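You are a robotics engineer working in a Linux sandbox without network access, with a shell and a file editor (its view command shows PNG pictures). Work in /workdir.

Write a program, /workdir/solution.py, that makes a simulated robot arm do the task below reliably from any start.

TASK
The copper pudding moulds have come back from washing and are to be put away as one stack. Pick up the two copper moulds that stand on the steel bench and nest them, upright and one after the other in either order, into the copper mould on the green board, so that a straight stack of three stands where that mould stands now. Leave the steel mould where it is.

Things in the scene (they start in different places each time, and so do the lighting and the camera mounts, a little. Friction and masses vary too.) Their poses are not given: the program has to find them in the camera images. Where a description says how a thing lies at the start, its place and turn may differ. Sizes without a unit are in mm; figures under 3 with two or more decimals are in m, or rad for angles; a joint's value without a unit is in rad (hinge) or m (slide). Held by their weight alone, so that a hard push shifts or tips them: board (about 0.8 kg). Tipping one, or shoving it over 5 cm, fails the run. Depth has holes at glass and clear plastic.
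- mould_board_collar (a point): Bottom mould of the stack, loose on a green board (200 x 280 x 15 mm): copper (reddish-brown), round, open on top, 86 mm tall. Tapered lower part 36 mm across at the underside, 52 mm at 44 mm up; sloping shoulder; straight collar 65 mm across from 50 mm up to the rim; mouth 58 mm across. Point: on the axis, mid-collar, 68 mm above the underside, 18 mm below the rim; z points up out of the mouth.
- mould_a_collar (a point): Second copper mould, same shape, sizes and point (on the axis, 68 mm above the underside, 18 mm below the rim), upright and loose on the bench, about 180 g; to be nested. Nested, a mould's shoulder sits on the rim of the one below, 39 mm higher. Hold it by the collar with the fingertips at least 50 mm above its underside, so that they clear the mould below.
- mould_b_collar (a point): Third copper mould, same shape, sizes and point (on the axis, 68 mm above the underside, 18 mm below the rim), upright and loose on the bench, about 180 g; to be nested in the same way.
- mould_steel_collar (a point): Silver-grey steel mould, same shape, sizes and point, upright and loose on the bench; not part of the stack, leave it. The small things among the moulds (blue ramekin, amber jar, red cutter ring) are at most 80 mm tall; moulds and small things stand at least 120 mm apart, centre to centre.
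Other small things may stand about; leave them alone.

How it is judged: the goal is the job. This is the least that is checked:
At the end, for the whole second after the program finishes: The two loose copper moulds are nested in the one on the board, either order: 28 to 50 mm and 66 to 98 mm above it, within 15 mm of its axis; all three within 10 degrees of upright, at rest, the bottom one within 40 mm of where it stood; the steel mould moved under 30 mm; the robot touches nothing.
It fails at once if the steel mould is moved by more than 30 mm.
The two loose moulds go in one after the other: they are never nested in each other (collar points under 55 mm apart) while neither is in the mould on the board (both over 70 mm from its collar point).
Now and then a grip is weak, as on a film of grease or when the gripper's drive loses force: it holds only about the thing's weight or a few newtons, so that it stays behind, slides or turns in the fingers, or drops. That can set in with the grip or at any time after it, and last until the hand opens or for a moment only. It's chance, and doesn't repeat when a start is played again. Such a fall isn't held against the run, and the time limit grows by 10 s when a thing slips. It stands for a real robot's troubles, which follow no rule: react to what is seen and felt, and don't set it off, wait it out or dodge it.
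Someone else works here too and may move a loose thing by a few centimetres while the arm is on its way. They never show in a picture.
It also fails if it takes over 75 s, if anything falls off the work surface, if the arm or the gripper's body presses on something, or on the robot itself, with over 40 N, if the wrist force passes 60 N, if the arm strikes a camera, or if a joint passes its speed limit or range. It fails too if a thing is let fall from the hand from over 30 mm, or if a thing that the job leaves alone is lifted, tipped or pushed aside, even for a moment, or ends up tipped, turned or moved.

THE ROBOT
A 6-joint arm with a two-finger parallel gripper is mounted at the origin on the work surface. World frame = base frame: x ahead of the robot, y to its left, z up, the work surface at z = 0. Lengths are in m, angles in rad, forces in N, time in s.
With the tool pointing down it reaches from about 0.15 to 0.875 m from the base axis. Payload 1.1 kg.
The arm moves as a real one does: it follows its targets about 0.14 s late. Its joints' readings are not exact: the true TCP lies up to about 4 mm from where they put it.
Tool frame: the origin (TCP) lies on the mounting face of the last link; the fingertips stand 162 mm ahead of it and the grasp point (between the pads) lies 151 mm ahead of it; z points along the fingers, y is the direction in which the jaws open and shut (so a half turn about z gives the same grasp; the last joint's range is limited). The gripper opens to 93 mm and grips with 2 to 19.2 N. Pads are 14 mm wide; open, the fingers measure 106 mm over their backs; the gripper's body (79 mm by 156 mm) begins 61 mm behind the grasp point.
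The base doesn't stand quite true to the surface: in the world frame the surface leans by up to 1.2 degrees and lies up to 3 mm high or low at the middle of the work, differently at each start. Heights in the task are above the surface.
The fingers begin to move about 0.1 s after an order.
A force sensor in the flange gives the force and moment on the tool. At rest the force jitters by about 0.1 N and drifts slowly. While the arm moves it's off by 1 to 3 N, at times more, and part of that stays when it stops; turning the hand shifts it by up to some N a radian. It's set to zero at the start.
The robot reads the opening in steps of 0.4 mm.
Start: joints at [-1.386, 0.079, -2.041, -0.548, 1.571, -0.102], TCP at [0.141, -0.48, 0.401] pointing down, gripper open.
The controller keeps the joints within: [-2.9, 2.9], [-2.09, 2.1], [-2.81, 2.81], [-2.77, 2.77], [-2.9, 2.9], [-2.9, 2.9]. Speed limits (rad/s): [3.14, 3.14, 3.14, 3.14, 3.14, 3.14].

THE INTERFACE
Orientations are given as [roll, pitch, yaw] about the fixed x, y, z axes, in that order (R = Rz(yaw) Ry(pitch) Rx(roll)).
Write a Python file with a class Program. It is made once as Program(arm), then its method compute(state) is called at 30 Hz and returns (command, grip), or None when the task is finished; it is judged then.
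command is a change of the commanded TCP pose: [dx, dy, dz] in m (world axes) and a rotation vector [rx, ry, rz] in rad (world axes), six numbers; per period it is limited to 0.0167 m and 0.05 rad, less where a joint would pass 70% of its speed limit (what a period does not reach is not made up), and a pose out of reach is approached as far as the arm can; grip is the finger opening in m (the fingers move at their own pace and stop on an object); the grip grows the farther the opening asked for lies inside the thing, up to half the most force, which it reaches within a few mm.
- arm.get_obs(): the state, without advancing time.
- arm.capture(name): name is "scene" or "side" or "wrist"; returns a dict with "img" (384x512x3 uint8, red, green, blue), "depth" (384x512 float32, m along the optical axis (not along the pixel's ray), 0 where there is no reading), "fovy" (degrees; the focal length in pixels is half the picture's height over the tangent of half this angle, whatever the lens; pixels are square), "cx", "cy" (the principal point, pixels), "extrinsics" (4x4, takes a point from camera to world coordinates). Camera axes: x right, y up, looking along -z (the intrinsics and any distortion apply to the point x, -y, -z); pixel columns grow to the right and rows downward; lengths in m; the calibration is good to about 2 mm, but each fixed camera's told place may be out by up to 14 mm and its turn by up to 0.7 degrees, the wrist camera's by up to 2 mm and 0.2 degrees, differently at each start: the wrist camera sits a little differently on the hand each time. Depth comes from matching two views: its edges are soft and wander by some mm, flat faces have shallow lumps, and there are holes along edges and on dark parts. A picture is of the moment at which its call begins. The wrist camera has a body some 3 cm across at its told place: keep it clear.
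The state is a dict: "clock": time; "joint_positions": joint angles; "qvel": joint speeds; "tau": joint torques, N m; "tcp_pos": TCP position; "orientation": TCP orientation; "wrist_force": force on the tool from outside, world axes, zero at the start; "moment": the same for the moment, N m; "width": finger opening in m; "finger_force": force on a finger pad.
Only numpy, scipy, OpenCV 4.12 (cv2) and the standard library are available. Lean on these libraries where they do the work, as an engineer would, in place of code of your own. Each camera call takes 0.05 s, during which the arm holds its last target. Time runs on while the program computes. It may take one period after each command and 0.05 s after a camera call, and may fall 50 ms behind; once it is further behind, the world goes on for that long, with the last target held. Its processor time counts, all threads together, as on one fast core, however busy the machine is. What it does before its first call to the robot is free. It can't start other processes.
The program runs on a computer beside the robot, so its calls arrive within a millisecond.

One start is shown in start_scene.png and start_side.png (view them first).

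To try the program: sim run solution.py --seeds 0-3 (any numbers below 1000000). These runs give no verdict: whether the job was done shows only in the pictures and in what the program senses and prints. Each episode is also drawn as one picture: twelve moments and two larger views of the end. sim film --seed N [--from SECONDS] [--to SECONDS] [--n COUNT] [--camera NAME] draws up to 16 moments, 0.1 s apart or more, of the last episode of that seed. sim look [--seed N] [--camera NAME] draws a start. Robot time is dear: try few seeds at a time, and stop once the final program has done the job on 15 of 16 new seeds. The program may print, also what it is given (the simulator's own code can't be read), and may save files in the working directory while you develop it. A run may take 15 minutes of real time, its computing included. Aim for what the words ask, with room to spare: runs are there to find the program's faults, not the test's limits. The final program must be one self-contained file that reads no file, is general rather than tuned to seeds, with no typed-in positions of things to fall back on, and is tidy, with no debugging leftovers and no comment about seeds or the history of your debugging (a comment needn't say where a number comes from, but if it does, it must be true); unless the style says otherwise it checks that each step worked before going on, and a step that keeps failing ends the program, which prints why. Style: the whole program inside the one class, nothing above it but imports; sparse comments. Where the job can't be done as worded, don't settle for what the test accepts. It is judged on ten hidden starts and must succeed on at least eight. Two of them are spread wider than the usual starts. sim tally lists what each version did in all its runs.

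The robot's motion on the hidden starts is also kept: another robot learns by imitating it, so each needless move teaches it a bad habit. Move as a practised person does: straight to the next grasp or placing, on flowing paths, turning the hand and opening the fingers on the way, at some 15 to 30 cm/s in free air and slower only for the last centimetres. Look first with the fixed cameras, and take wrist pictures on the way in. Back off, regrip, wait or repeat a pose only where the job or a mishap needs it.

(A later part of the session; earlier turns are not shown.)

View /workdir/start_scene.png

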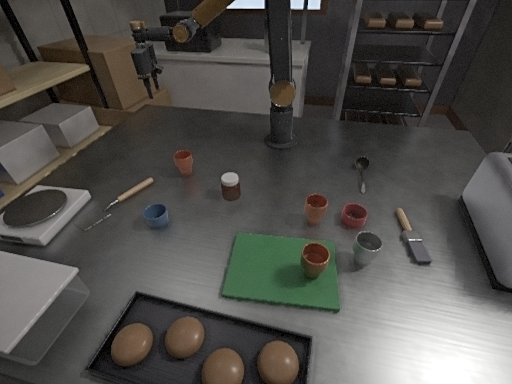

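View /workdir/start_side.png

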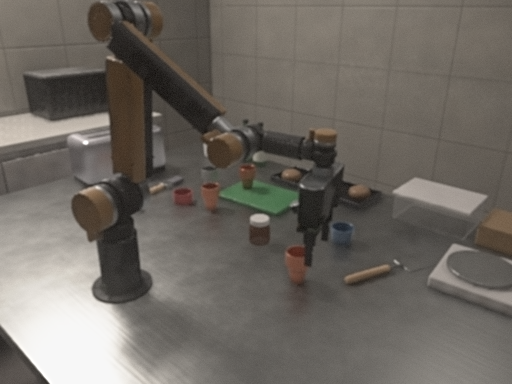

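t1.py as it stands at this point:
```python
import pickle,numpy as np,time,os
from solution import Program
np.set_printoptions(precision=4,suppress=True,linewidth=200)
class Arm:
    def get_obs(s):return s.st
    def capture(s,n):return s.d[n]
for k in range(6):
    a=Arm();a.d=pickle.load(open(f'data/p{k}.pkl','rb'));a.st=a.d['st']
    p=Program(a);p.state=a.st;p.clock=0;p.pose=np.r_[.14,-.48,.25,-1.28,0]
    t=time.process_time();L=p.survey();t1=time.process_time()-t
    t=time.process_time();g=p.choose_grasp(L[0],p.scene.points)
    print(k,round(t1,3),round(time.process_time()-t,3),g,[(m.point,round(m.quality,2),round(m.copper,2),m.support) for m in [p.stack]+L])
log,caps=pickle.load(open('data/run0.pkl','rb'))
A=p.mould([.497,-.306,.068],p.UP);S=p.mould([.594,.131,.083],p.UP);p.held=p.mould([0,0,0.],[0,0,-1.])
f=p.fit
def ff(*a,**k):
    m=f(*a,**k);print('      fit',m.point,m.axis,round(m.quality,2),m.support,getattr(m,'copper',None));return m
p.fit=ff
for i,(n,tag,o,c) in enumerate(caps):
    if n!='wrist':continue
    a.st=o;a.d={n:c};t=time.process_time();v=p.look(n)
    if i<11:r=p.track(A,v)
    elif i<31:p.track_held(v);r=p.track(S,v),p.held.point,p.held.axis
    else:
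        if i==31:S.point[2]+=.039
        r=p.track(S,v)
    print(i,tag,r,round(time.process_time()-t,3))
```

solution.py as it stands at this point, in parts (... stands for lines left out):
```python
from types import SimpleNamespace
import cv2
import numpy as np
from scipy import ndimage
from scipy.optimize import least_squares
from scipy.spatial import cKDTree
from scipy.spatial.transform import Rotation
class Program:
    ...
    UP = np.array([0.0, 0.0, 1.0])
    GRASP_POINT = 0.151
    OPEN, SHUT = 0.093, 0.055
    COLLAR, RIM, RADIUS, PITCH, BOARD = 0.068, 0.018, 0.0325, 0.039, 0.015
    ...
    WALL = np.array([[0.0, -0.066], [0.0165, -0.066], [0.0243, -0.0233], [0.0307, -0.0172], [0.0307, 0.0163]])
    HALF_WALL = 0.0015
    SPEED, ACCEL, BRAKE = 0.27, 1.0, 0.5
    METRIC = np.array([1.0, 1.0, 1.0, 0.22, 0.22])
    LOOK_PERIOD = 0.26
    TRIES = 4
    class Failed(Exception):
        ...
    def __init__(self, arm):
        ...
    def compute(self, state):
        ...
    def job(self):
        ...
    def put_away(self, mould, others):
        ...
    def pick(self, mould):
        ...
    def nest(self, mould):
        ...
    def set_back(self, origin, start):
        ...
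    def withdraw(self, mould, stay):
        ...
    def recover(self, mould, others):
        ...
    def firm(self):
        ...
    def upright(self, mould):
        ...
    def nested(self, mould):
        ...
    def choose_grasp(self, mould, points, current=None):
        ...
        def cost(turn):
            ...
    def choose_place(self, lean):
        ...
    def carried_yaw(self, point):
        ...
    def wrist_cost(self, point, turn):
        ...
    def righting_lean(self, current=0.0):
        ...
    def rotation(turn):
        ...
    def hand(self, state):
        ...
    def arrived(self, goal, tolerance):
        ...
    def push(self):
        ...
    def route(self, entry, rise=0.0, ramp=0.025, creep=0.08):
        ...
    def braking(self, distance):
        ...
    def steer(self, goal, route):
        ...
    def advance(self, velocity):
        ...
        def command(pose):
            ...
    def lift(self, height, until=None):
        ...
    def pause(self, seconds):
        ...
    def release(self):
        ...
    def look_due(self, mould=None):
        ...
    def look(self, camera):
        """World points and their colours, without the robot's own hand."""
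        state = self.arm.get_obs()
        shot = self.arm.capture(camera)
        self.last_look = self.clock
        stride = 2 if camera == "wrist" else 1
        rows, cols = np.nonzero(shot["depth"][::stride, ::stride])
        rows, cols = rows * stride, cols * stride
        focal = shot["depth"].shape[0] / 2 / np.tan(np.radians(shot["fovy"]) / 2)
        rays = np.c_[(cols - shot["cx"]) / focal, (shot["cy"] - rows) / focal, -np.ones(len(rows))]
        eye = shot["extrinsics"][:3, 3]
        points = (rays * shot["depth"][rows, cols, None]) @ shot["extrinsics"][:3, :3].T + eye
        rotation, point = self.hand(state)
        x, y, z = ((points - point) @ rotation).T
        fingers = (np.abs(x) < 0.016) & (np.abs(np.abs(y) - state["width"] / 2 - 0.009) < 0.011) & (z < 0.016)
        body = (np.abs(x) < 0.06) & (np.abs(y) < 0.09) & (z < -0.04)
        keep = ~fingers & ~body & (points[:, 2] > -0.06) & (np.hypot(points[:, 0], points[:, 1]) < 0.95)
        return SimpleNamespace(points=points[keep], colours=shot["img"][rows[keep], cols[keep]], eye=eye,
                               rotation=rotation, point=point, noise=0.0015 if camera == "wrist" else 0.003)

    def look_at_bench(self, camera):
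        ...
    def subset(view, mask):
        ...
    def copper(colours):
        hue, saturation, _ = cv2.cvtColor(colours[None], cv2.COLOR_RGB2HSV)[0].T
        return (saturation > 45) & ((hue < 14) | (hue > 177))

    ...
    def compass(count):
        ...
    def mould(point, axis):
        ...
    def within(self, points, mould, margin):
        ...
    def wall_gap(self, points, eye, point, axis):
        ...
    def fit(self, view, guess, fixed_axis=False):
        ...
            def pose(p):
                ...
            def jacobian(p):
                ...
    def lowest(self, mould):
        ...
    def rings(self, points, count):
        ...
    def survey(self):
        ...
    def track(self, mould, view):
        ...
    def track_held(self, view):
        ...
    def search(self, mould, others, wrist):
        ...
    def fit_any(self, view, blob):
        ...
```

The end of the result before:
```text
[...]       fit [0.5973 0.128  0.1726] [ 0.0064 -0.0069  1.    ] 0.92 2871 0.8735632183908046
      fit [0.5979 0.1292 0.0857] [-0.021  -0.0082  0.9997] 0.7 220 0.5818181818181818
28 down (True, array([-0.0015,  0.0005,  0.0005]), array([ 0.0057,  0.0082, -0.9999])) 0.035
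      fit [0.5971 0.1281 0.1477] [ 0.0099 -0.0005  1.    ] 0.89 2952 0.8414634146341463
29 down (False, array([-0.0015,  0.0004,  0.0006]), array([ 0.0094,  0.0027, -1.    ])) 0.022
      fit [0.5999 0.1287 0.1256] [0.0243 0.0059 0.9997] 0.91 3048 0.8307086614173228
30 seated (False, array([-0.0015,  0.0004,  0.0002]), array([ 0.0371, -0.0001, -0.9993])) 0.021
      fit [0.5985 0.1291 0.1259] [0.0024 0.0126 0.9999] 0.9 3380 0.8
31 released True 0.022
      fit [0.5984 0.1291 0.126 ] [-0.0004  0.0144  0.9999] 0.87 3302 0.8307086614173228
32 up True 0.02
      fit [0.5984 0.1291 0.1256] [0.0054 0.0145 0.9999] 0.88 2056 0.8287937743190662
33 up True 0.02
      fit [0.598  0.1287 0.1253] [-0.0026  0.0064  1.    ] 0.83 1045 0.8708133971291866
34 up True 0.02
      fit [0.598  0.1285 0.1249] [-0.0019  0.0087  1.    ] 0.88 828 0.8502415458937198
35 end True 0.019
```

```bash
cd /workdir; python3 - <<'E'
s=open('solution.py').read()
s=s.replace('''        stride = 2 if camera == "wrist" else 1
        rows, cols = np.nonzero(shot["depth"][::stride, ::stride])
''','''        # Soft edges trail points through the air behind each outline; a pixel just behind a neighbour is dropped.
        depth = np.where(shot["depth"] > 0, shot["depth"], np.float32(99))
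        solid = (depth < 2.0) & (depth - cv2.erode(depth, np.ones((3, 3))) < 0.003 + 0.014 * depth)
        stride = 2 if camera == "wrist" else 1
        rows, cols = np.nonzero(solid[::stride, ::stride])
''').replace('shot["depth"].shape[0]','depth.shape[0]').replace('shot["depth"][rows, cols, None]','depth[rows, cols, None]').replace('(hue < 14)','(hue < 18)')
open('solution.py','w').write(s)
E
OMP_NUM_THREADS=1 OPENBLAS_NUM_THREADS=1 python3 t1.py | sed 's/np.float64//g;s/np.int64//g;s/array//g' | grep -v carry | head -70
cat > dbg_tail.py <<'E'

import pickle, time, os
Base = Program
class Program(Base):
    def __init__(s, arm):
        s.L=[]; s.E=[]; s.C=[]
        cap=arm.capture
        class A:
            def get_obs(_): return arm.get_obs()
            def capture(_,n):
                o=arm.get_obs(); c=cap(n); s.C.append((n,o,c)); return c
        super().__init__(A())
    def ev(s,*a): s.E.append((round(s.state['clock'],2),)+a)
    def fit(s,v,g,**k):
        m=super().fit(v,g,**k); s.ev('fit',m.point.round(4),m.axis.round(2),round(float(m.quality),2),int(m.support),round(float(getattr(m,'copper',0)),2)); return m
    def track(s,m,v):
        p=m.point;r=super().track(m,v)
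        if r and np.linalg.norm(p-m.point)>.012: print('  %.1f jump'%s.clock,(m.point-p).round(3),'hand off',(s.pose[:3]-m.point).round(3))
        s.ev('track',r);return r
    def track_held(s,v):
        h=s.held;super().track_held(v); s.ev('held',s.held.point.round(4),s.held.axis.round(2),h is not s.held)
        if h is s.held or np.linalg.norm(h.point-s.held.point)>.003 or np.linalg.norm(h.axis-s.held.axis)>.06: print('  %.1f held'%s.clock,h is not s.held,s.held.point.round(4),s.held.axis.round(2))
    def choose_grasp(s,m,p,c=None):
        t=super().choose_grasp(m,p,c); print('  %.1f grasp'%s.clock,m.point.round(3),m.axis.round(2),t.round(2)); return t
    def nested(s,m):
        print('  %.1f check'%s.clock,(m.point-s.stack.point).round(4),m.axis.round(3)); return super().nested(m)
    def compute(s,st):
        r=super().compute(st); s.L.append((st,s.pose.copy(),s.grip))
        if r is None:
            k='%d'%(abs(s.C[0][2]['extrinsics'][0,3])*1e6%1e5); print('log',k)
            pickle.dump((s.L,s.E,s.C),open('/workdir/data/r%s.pkl'%k,'wb'))
        return r
E
cat solution.py dbg_tail.py > dbg.py; sim run dbg.py --seeds 0-2
```

```text
0 0.127 0.005 [-0.8982  0.    ] [(([0.5954, 0.1303, 0.083 ]), (0.95), (0.61), (482)), (([ 0.4977, -0.3045,  0.068 ]), (0.93), (1.0), (354)), (([0.5754, 0.3588, 0.068 ]), (0.96), (0.96), (594))]
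1 0.126 0.005 [-0.9571  0.    ] [(([ 0.4607, -0.0695,  0.083 ]), (0.95), (0.49), (382)), (([ 0.348 , -0.2422,  0.068 ]), (0.91), (1.0), (278)), (([ 0.5992, -0.3464,  0.068 ]), (0.93), (1.0), (468))]
2 0.125 0.005 [-0.3797  0.    ] [(([ 0.5655, -0.0707,  0.083 ]), (0.94), (0.72), (420)), (([0.5179, 0.4083, 0.068 ]), (0.89), (1.0), (561)), (([0.5114, 0.2202, 0.068 ]), (0.94), (1.0), (472))]
3 0.101 0.004 [-0.9823  0.    ] [(([0.6172, 0.248 , 0.083 ]), (0.97), (0.62), (580)), (([ 0.5073, -0.3724,  0.068 ]), (0.91), (0.99), (348)), (([0.4461, 0.0926, 0.068 ]), (0.92), (1.0), (328))]
4 0.093 0.004 [-1.6971  0.    ] [(([ 0.5885, -0.0467,  0.083 ]), (0.94), (0.52), (424)), (([ 0.4679, -0.3556,  0.068 ]), (0.93), (1.0), (318)), (([ 0.5492, -0.1826,  0.068 ]), (0.92), (0.96), (354))]
5 0.104 0.004 [-0.5087  0.    ] [(([0.604 , 0.0689, 0.083 ]), (0.94), (0.64), (514)), (([0.4512, 0.0865, 0.068 ]), (0.96), (0.88), (364)), (([0.4836, 0.4062, 0.068 ]), (0.95), (1.0), (542))]
1 appr False 0.012
2 appr False 0.011
3 appr False 0.012
      fit [ 0.5011 -0.2989  0.0649] [ 0.0154 -0.0178  0.9997] 0.97 867 1.0
4 appr True 0.021
      fit [ 0.5002 -0.3002  0.065 ] [ 0.0081 -0.0105  0.9999] 0.97 1052 1.0
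5 appr True 0.022
      fit [ 0.5002 -0.3008  0.0655] [ 0.0013 -0.0076  1.    ] 0.99 873 0.9965635738831615
6 appr True 0.022
      fit [ 0.5001 -0.3013  0.0656] [-0.0012 -0.0003  1.    ] 0.96 822 1.0
7 appr True 0.021
      fit [ 0.5001 -0.3014  0.0656] [ 0.0033 -0.0138  0.9999] 0.97 855 0.9964912280701754
8 still True 0.021
      fit [ 0.5003 -0.3015  0.0658] [ 0.0003 -0.0129  0.9999] 0.99 1420 0.9964788732394366
9 hover True 0.021
      fit [ 0.5007 -0.3013  0.0664] [ 0.0104 -0.0107  0.9999] 1.0 2950 1.0
10 open True 0.023
      fit [ 0.5    -0.3026  0.0665] [ 0.0089 -0.0069  0.9999] 0.99 2930 1.0
11 closed (False, ([-0.0014,  0.0005,  0.0003]), ([ 0.0119,  0.0018, -0.9999])) 0.023
      fit [ 0.4994 -0.3022  0.0665] [ 0.0071 -0.0111  0.9999] 0.99 2930 0.9965870307167235
12 lift (False, ([-0.0015,  0.0005,  0.0003]), ([ 0.0092,  0.0061, -0.9999])) 0.021
      fit [ 0.4984 -0.3014  0.0925] [ 0.0116 -0.0161  0.9998] 0.98 2910 1.0
13 lift (False, ([-0.0015,  0.0005,  0.0004]), ([ 0.0119,  0.0074, -0.9999])) 0.02
      fit [ 0.4989 -0.3017  0.1502] [ 0.0122 -0.0105  0.9999] 1.0 2940 1.0
14 lift (False, ([-0.0016,  0.0004,  0.0004]), ([ 0.0112,  0.0024, -0.9999])) 0.021
      fit [ 0.4993 -0.302   0.2014] [ 0.0113 -0.014   0.9998] 1.0 2940 1.0
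15 lift (False, ([-0.0014,  0.0005,  0.0004]), ([ 0.0151,  0.0061, -0.9999])) 0.021
      fit [ 0.4998 -0.3017  0.2175] [ 0.0141 -0.0116  0.9998] 0.98 2890 1.0
      fit [ 0.5037 -0.2851  0.2182] [ 0.0136 -0.0108  0.9998] 0.98 2890 1.0
      fit [ 0.5145 -0.2353  0.2186] [ 0.0107 -0.0101  0.9999] 0.98 2900 1.0
      fit [ 0.5319 -0.1547  0.2191] [ 0.0117 -0.0055  0.9999] 0.98 2890 0.9826989619377162
      fit [0.5682 0.121  0.0455] [-0.8311  0.0004  0.5561] 0.22 174 0.10344827586206896
      fit [0.6037 0.0848 0.0415] [ 0.9262 -0.1137  0.3595] 0.25 264 0.0
      fit [ 0.5518 -0.0585  0.2205] [ 0.01   -0.0023  0.9999] 0.99 2900 0.9275862068965517
      fit [0.5969 0.1308 0.0847] [ 0.0069 -0.0072  1.    ] 0.96 1060 0.7509433962264151
      fit [0.5708 0.0314 0.2212] [ 0.009  -0.0015  1.    ] 0.99 2880 0.90625
      fit [0.5972 0.1298 0.0846] [ 0.0018 -0.0137  0.9999] 0.98 789 0.8669201520912547
      fit [0.5842 0.096  0.2214] [ 0.014  -0.0097  0.9999] 0.99 2910 0.9037800687285223
      fit [0.5975 0.1295 0.0849] [0.0056 0.0008 1.    ] 0.98 534 0.9438202247191011
      fit [0.5913 0.1249 0.2206] [ 0.0162 -0.0047  0.9999] 0.98 2890 0.903114186851211
      fit [0.5976 0.1287 0.0852] [-0.0027 -0.0087  1.    ] 0.97 348 0.9252873563218391
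      fit [0.5925 0.1296 0.2205] [ 0.0121 -0.0052  0.9999] 0.99 2910 0.8969072164948454
      fit [0.5977 0.1288 0.0851] [-0.0109 -0.0002  0.9999] 0.98 326 0.9141104294478528
25 still (True, ([-0.0014,  0.0005,  0.0004]), ([ 0.0109,  0.0077, -0.9999])) 0.034
      fit [0.5973 0.1281 0.1878] [0.0134 0.0003 0.9999] 0.99 2890 0.8788927335640139
      fit [0.5978 0.1292 0.0852] [ 0.0025 -0.0081  1.    ] 0.96 235 0.723404255319149
26 hover2 (True, ([-0.0014,  0.0005,  0.0005]), ([ 0.0137,  0.0027, -0.9999])) 0.036
      fit [0.5973 0.1282 0.1869] [0.0111 0.0029 0.9999] 0.99 2890 0.8858131487889274
      fit [0.5978 0.1293 0.0856] [-0.0023 -0.0085  1.    ] 0.96 234 0.7136752136752137
27 down (True, ([-0.0014,  0.0004,  0.0005]), ([ 0.0124, -0.0003, -0.9999])) 0.035
      fit [0.5974 0.1281 0.1727] [ 0.0124 -0.0075  0.9999] 0.99 2920 0.8835616438356164
      fit [0.598  0.1293 0.0856] [-0.0166 -0.0071  0.9998] 0.0 126 0.5793650793650794
28 down (False, ([-0.0014,  0.0005,  0.0003]), ([ 0.0114,  0.0101, -0.9999])) 0.029
      fit [0.5972 0.1281 0.1478] [ 0.0077 -0.0008  1.    ] 0.93 2882 0.8473282442748091
29 down (False, ([-0.0015,  0.0004,  0.0005]), ([ 0.0072,  0.0025, -1.    ])) 0.02
      fit [0.5999 0.1286 0.1255] [0.022  0.0015 0.9998] 0.91 2860 0.8615384615384616
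30 seated (False, ([-0.0015,  0.0004,  0.0003]), ([ 0.0339,  0.0037, -0.9994])) 0.021
      fit [0.5985 0.1292 0.126 ] [0.0028 0.0077 1.    ] 0.91 3240 0.8407407407407408
31 released True 0.021
      fit [0.5985 0.1291 0.1261] [0.0089 0.014  0.9999] 0.91 3240 0.8444444444444444
32 up True 0.023
      fit [0.5983 0.1289 0.1257] [0.0068 0.0093 0.9999] 0.91 1936 0.8512396694214877
33 up True 0.021
      fit [0.5981 0.1288 0.1254] [0.0042 0.0093 0.9999] 0.94 992 0.9032258064516129
seed 0: ran (13.95 s)
  peaks (forces smoothed over 0.04 s; joint_speed as a share of its limit): {'wrist_N': 2.98, 'joint_speed': 0.23}
  printed:
      0.0 grasp [ 0.498 -0.305  0.068] [0. 0. 1.] [-0.9  0. ]
      6.7 check [ 0.0006 -0.0002  0.0397] [ 0.01  -0.001  1.   ]
      6.7 grasp [0.575 0.359 0.068] [0. 0. 1.] [-0.32  0.  ]
      12.6 check [ 0.0005 -0.0002  0.0395] [-0.001  0.001  1.   ]
    Three copper moulds stand nested on the board.
    log 58801
seed 1: ran (14.58 s)
  peaks (forces smoothed over 0.04 s; joint_speed as a share of its limit): {'wrist_N': 3.15, 'joint_speed': 0.35}
  printed:
      0.0 grasp [ 0.507 -0.372  0.068] [0. 0. 1.] [-0.98  0.  ]
      3.1 held True [ 0.0037 -0.0014  0.0032] [ 0.06 -0.   -1.  ]
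      7.3 check [0.0016 0.     0.0392] [0.013 0.007 1.   ]
      7.3 grasp [0.446 0.093 0.068] [0. 0. 1.] [-0.49  0.  ]
      13.2 check [0.0009 0.0003 0.0401] [0.024 0.016 1.   ]
    Three copper moulds stand nested on the board.
    log 56512
seed 2: ran (13.22 s)
  peaks (forces smoothed over 0.04 s; joint_speed as a share of its limit): {'wrist_N': 9.69, 'joint_speed': 0.36}; upsets: ['mould_a was moved 19 mm at 6.6 s']
  printed:
      0.0 grasp [ 0.348 -0.242  0.068] [0. 0. 1.] [-0.96  0.  ]
      5.3 check [ 0.0006 -0.0004  0.04  ] [ 0.006 -0.008  1.   ]
      5.3 grasp [ 0.599 -0.346  0.068] [0. 0. 1.] [-0.87  0.  ]
      6.2 jump [ 0.003 -0.01  -0.007] hand off [-0.052  0.105  0.129]
      6.8 jump [ 0.017 -0.009 -0.   ] hand off [-0.02   0.016  0.092]
      11.8 check [-0.0007  0.0003  0.0425] [-0.012 -0.004  1.   ]
    Three copper moulds stand nested on the board.
    log 26334
seed 0 drawn, picture: /workdir/pics/film_10_0.png
seed 1 drawn, picture: /workdir/pics/film_10_1.png
seed 2 drawn, picture: /workdir/pics/film_10_2.png
3 run
```

View /workdir/pics/film_10_2.png

```bash
cd /workdir; cat > pl.py <<'E'
import pickle,sys,numpy as np,cv2
from scipy.spatial.transform import Rotation as R
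rows=[]
for k in sys.argv[1:]:
    L,E,C=pickle.load(open(f'data/r{k}.pkl','rb'))
    t=np.array([s['clock'] for s,_,_ in L]);P=np.array([s['tcp_pos']+.151*R.from_euler('xyz',s['orientation']).as_matrix()[:,2] for s,_,_ in L])
    v=np.linalg.norm(np.diff(P,axis=0),axis=1)/np.diff(t)
    im=np.full((420,1700,3),255,np.uint8);X=lambda t:t/max(t.max(),14)*1100
    def pl(x,y,c):cv2.polylines(im,[np.c_[x,y].astype(np.int32)],False,c,1,cv2.LINE_AA)
    for y in(0,.1,.2,.3):pl([0,1100],[400-y*1200]*2,(220,220,220))
    for s in range(int(t[-1])+1):x=s/max(t.max(),14)*1100;cv2.putText(im,str(s),(int(x),415),0,.4,0)
    pl(X(t)[1:],400-v*1200,(255,0,0));pl(X(t),400-P[:,2]*1200,(0,150,0));pl(X(t),400-np.array([s['width'] for s,_,_ in L])*1200,(0,0,0))
    pl(X(t),200-np.array([s['wrist_force'][2] for s,_,_ in L])*10,(0,0,255));pl(X(t),400-np.array([s['finger_force'] for s,_,_ in L])*3,(200,0,200))
    s=np.r_[0,np.cumsum(np.linalg.norm(np.diff(P[:,:2],axis=0),axis=1))];sc=min(580/s[-1],1200);pl(1110+s*sc,400-P[:,2]*sc,(0,0,0))
    rows.append(im)
cv2.imwrite('pics/pl.png',np.vstack(rows))
E
cat > ev.py <<'E'
import pickle,sys,numpy as np
np.set_printoptions(precision=4,suppress=True,linewidth=200)
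L,E,C=pickle.load(open(f'data/r{sys.argv[1]}.pkl','rb'));a,b=map(float,sys.argv[2:4])
o=[(e[0]+.001,'     '+' '.join(map(str,e))) for e in E]
if len(sys.argv)>4:o+=[(s['clock'],f"{s['clock']:.2f} {p} {s['tcp_pos']-[0,0,.151]} F{s['wrist_force'].round(1)} w{s['width']:.4f} f{s['finger_force']:.1f} g{g}") for s,p,g in L]
for t,x in sorted(o,key=lambda x:x[0]):
    if a<=t<=b:print(x)
E
python3 pl.py 58801 56512 26334; python3 ev.py 26334 5 8; python3 ev.py 26334 10 12 1;  python3 ev.py 56512 1.5 4
```

View /workdir/pics/pl.png

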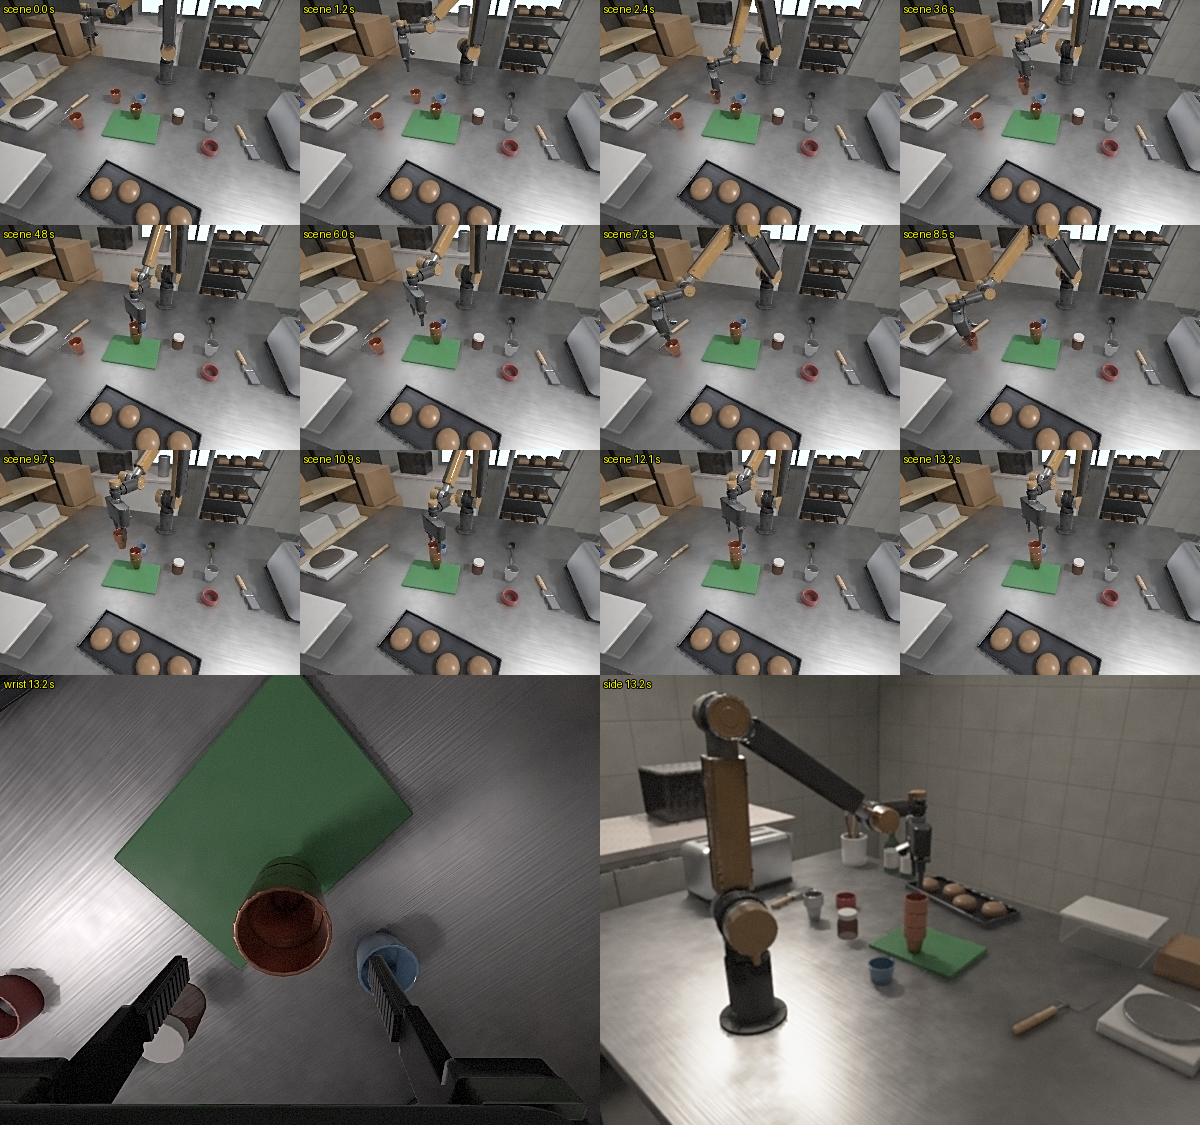

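```text
     5.38 fit [ 0.4642 -0.0793  0.1198] [ 0.01 -0.01  1.  ] 0.9 2403 0.87
     5.38 track True
     6.0 track False
     6.28 fit [ 0.6024 -0.356   0.0609] [ 0.02 -0.02  1.  ] 0.98 750 1.0
     6.28 track True
     6.57 fit [ 0.6019 -0.3557  0.0608] [ 0.01 -0.01  1.  ] 0.98 651 1.0
     6.57 track True
     6.85 fit [ 0.6187 -0.3648  0.0606] [-0.   -0.01  1.  ] 0.97 699 1.0
     6.85 track True
     7.13 fit [ 0.619  -0.3644  0.0606] [ 0.01 -0.01  1.  ] 0.98 916 1.0
     7.13 track True
     7.42 fit [ 0.6194 -0.3643  0.0608] [ 0.01 -0.01  1.  ] 0.97 1614 1.0
     7.42 track True
10.02 [ 0.4639 -0.0792  0.226  -0.6919  0.    ] [ 0.4702 -0.0913  0.2365] F[-0.4  1.1 -0.8] w0.0640 f9.5 g0.055
10.05 [ 0.4637 -0.0787  0.2213 -0.6914  0.    ] [ 0.4685 -0.0882  0.2357] F[ 0.3  0.7 -0.3] w0.0640 f9.5 g0.055
     10.05 fit [ 0.4683 -0.0881  0.2351] [ 0.01 -0.01  1.  ] 0.99 2810 0.9
     10.05 held [-0.0004  0.0002  0.0006] [ 0.01  0.   -1.  ] True
     10.05 fit [ 0.4649 -0.0814  0.1166] [-0.14  0.11  0.99] 0.79 149 0.44
     10.05 track True
10.13 [ 0.4651 -0.0811  0.208  -0.6919  0.    ] [ 0.4655 -0.0825  0.2311] F[-0.1  0.5 -1.5] w0.0640 f9.5 g0.055
10.17 [ 0.4653 -0.0814  0.2034 -0.692   0.    ] [ 0.4647 -0.0812  0.2292] F[-0.3  0.8 -0.8] w0.0640 f9.5 g0.055
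10.20 [ 0.4653 -0.0814  0.1992 -0.692   0.    ] [ 0.4645 -0.0806  0.2268] F[-0.4  0.7  0.6] w0.0640 f9.5 g0.055
10.23 [ 0.4653 -0.0814  0.1952 -0.692   0.    ] [ 0.4646 -0.0806  0.2226] F[-0.2 -0.1  0.2] w0.0640 f9.5 g0.055
10.27 [ 0.4653 -0.0814  0.1915 -0.692   0.    ] [ 0.4649 -0.0807  0.217 ] F[ 0.7  0.1 -0.7] w0.0640 f9.5 g0.055
10.30 [ 0.4653 -0.0814  0.188  -0.692   0.    ] [ 0.465  -0.0807  0.211 ] F[ 0.8  0.3 -1.9] w0.0640 f9.5 g0.055
     10.33 fit [ 0.4651 -0.0807  0.2047] [ 0.01 -0.    1.  ] 0.99 2810 0.87
     10.33 held [-0.0003  0.0001  0.0007] [ 0.01 -0.   -1.  ] True
     10.33 fit [ 0.4656 -0.0798  0.1158] [-0.11  0.18  0.98] 0.0 112 0.24
     10.33 track False
10.33 [ 0.4653 -0.0815  0.1847 -0.692   0.    ] [ 0.4651 -0.0807  0.2054] F[ 0.3  0.6 -1.9] w0.0640 f9.5 g0.055
10.42 [ 0.4652 -0.0815  0.1769 -0.692   0.    ] [ 0.4652 -0.0808  0.1945] F[-0.2  0.6 -1.8] w0.0640 f9.5 g0.055
10.45 [ 0.4652 -0.0815  0.1743 -0.692   0.    ] [ 0.4652 -0.0808  0.1917] F[-0.2  0.9 -1.7] w0.0640 f9.5 g0.055
10.48 [ 0.4652 -0.0815  0.1718 -0.692   0.    ] [ 0.4653 -0.0808  0.1892] F[-0.1  0.6 -0.9] w0.0640 f9.5 g0.055
10.52 [ 0.4652 -0.0815  0.1695 -0.692   0.    ] [ 0.4655 -0.0809  0.1863] F[ 0.6  0.9 -0.6] w0.0640 f9.5 g0.055
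10.55 [ 0.4652 -0.0815  0.1673 -0.692   0.    ] [ 0.4655 -0.081   0.1827] F[ 0.5  0.9 -1.3] w0.0640 f9.5 g0.055
10.58 [ 0.4652 -0.0815  0.1653 -0.692   0.    ] [ 0.4654 -0.081   0.1791] F[ 0.7  0.4 -1.5] w0.0640 f9.5 g0.055
10.62 [ 0.4652 -0.0815  0.1633 -0.692   0.    ] [ 0.4653 -0.081   0.1758] F[ 0.4  0.9 -1.7] w0.0640 f9.5 g0.055
10.65 [ 0.4652 -0.0815  0.1615 -0.692   0.    ] [ 0.4653 -0.081   0.1729] F[ 0.6  1.  -1.6] w0.0640 f9.5 g0.055
10.68 [ 0.4652 -0.0815  0.1598 -0.692   0.    ] [ 0.4653 -0.0811  0.1704] F[ 0.2  0.9 -1.8] w0.0640 f9.5 g0.055
10.72 [ 0.4652 -0.0815  0.1583 -0.692   0.    ] [ 0.4653 -0.0812  0.168 ] F[ 0.5  1.2 -1.4] w0.0640 f9.5 g0.055
10.75 [ 0.4652 -0.0815  0.1572 -0.692   0.    ] [ 0.4653 -0.0812  0.1659] F[ 0.4  0.7 -1.6] w0.0640 f9.5 g0.055
10.78 [ 0.4652 -0.0815  0.1565 -0.692   0.    ] [ 0.4653 -0.0813  0.1639] F[ 0.1  0.7 -1.3] w0.0640 f9.5 g0.055
10.82 [ 0.4652 -0.0815  0.1559 -0.692   0.    ] [ 0.4653 -0.0814  0.1621] F[ 0.2  0.1 -1.3] w0.0640 f9.5 g0.055
10.85 [ 0.4652 -0.0815  0.1556 -0.692   0.    ] [ 0.4653 -0.0814  0.1605] F[-0.1  0.5 -0.6] w0.0640 f9.5 g0.055
10.88 [ 0.4652 -0.0815  0.1554 -0.692   0.    ] [ 0.4655 -0.0815  0.1598] F[-1.5  1.   5.9] w0.0640 f9.5 g0.055
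10.92 [ 0.4652 -0.0815  0.1554 -0.692   0.    ] [ 0.4659 -0.0816  0.1597] F[-1.   0.8  8.2] w0.0640 f9.5 g0.093
10.95 [ 0.4652 -0.0815  0.1554 -0.692   0.    ] [ 0.4661 -0.0817  0.1596] F[-1.1  0.8  9.5] w0.0640 f9.5 g0.093
10.98 [ 0.4652 -0.0815  0.1554 -0.692   0.    ] [ 0.4662 -0.0818  0.1596] F[-1.3  1.1 10.1] w0.0640 f9.5 g0.093
11.02 [ 0.4652 -0.0815  0.1554 -0.692   0.    ] [ 0.4663 -0.0818  0.1596] F[-1.7  0.8 10.4] w0.0640 f9.5 g0.093
11.05 [ 0.4652 -0.0815  0.1554 -0.692   0.    ] [ 0.466  -0.0818  0.1586] F[-0.1  1.  -0. ] w0.0675 f0.0 g0.093
11.08 [ 0.4652 -0.0815  0.1566 -0.692   0.    ] [ 0.4657 -0.0817  0.1576] F[0.1 0.6 0.2] w0.0741 f0.0 g0.093
11.12 [ 0.4652 -0.0815  0.1588 -0.692   0.    ] [ 0.4654 -0.0816  0.1568] F[-0.3  0.9  0.2] w0.0823 f0.0 g0.093
11.15 [ 0.4652 -0.0815  0.1621 -0.692   0.    ] [ 0.4653 -0.0816  0.1564] F[ 0.2  0.8 -0.4] w0.0877 f0.0 g0.093
11.18 [ 0.4652 -0.0815  0.1665 -0.692   0.    ] [ 0.4653 -0.0816  0.1563] F[0.8 0.5 0.5] w0.0905 f0.0 g0.093
11.22 [ 0.4652 -0.0815  0.1721 -0.692   0.    ] [ 0.465  -0.0816  0.1561] F[ 0.3  0.9 -0. ] w0.0916 f0.0 g0.093
11.25 [ 0.4652 -0.0815  0.1788 -0.692   0.    ] [ 0.4648 -0.0815  0.1569] F[-0.3  0.8 -1.1] w0.0924 f0.0 g0.093
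11.28 [ 0.4652 -0.0815  0.1854 -0.692   0.    ] [ 0.4647 -0.0815  0.1591] F[-0.4  1.1 -0.6] w0.0928 f0.0 g0.093
11.32 [ 0.4652 -0.0815  0.1916 -0.692   0.    ] [ 0.4647 -0.0815  0.1626] F[-0.4  0.4 -0.8] w0.0928 f0.0 g0.093
11.35 [ 0.4652 -0.0815  0.1972 -0.692   0.    ] [ 0.4649 -0.0816  0.1674] F[-0.3  0.6 -1.2] w0.0928 f0.0 g0.093
     11.35 fit [ 0.4656 -0.0814  0.1595] [ 0.   -0.01  1.  ] 0.92 2530 0.85
     11.35 track True
11.43 [ 0.4652 -0.0815  0.2101 -0.692   0.    ] [ 0.4652 -0.0817  0.1813] F[0.5 1.2 0.7] w0.0928 f0.0 g0.093
11.47 [ 0.4652 -0.0815  0.2142 -0.692   0.    ] [ 0.4652 -0.0817  0.1857] F[ 0.7  0.4 -0. ] w0.0928 f0.0 g0.093
11.50 [ 0.4652 -0.0815  0.2175 -0.692   0.    ] [ 0.4651 -0.0817  0.1899] F[-0.1  0.5 -1.2] w0.0928 f0.0 g0.093
11.53 [ 0.4652 -0.0815  0.2204 -0.692   0.    ] [ 0.4651 -0.0816  0.195 ] F[ 0.1  0.7 -1. ] w0.0928 f0.0 g0.093
11.57 [ 0.4652 -0.0815  0.2229 -0.692   0.    ] [ 0.4652 -0.0817  0.201 ] F[ 0.2  0.5 -0.5] w0.0928 f0.0 g0.093
11.60 [ 0.4652 -0.0815  0.225  -0.692   0.    ] [ 0.4653 -0.0817  0.2068] F[-0.1  0.5  0.3] w0.0928 f0.0 g0.093
11.63 [ 0.4652 -0.0815  0.2266 -0.692   0.    ] [ 0.4653 -0.0817  0.2118] F[ 0.1  0.8 -0.1] w0.0928 f0.0 g0.093
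11.67 [ 0.4652 -0.0815  0.2279 -0.692   0.    ] [ 0.4652 -0.0817  0.2158] F[ 0.3  0.5 -0.1] w0.0928 f0.0 g0.093
11.70 [ 0.4652 -0.0815  0.2289 -0.692   0.    ] [ 0.4652 -0.0817  0.219 ] F[0.1 0.7 0.2] w0.0928 f0.0 g0.093
11.73 [ 0.4652 -0.0815  0.2295 -0.692   0.    ] [ 0.4651 -0.0816  0.2216] F[0.3 1.  0.1] w0.0928 f0.0 g0.093
11.77 [ 0.4652 -0.0815  0.2295 -0.692   0.    ] [ 0.4651 -0.0816  0.2237] F[0.2 0.8 0.4] w0.0928 f0.0 g0.093
11.80 [ 0.4652 -0.0815  0.2295 -0.692   0.    ] [ 0.4651 -0.0816  0.2254] F[-0.1  0.9  0.4] w0.0928 f0.0 g0.093
11.83 [ 0.4652 -0.0815  0.2295 -0.692   0.    ] [ 0.4651 -0.0816  0.2267] F[0.3 0.4 0.2] w0.0928 f0.0 g0.093
11.87 [ 0.4652 -0.0815  0.2295 -0.692   0.    ] [ 0.4651 -0.0816  0.2276] F[ 0.5  0.6 -0. ] w0.0928 f0.0 g0.093
     11.87 fit [ 0.4642 -0.0811  0.1591] [-0.01 -0.    1.  ] 0.95 1124 0.88
     11.87 track True
     1.73 fit [ 0.4992 -0.3695  0.0673] [0.03 0.   1.  ] 0.96 720 1.0
     1.73 track True
     2.02 fit [ 0.4994 -0.3697  0.0677] [0.02 0.   1.  ] 0.98 1275 1.0
     2.02 track True
     2.83 fit [ 0.5005 -0.3691  0.0678] [0.03 0.   1.  ] 0.99 2840 1.0
     2.83 held [-0.0007 -0.0013  0.0014] [ 0.01 -0.02 -1.  ] True
     2.83 track False
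     3.12 fit [ 0.5007 -0.3707  0.0796] [ 0.04 -0.05  1.  ] 0.99 2628 0.99
     3.12 held [ 0.0037 -0.0014  0.0032] [ 0.06 -0.   -1.  ] True
     3.12 track False
     3.4 fit [ 0.5033 -0.3626  0.1446] [ 0.04 -0.05  1.  ] 0.99 2628 1.0
     3.4 held [ 0.0037 -0.0015  0.0032] [ 0.06 -0.   -1.  ] True
     3.4 track False
     3.68 fit [ 0.5142 -0.3104  0.1891] [ 0.03 -0.04  1.  ] 1.0 2637 1.0
     3.68 held [ 0.0037 -0.0014  0.0032] [ 0.05 -0.   -1.  ] True
     3.68 track False
     3.97 fit [ 0.5278 -0.2366  0.1988] [ 0.04 -0.03  1.  ] 1.0 2628 0.99
     3.97 held [ 0.0037 -0.0015  0.0031] [ 0.06 -0.01 -1.  ] True
     3.97 track False
```

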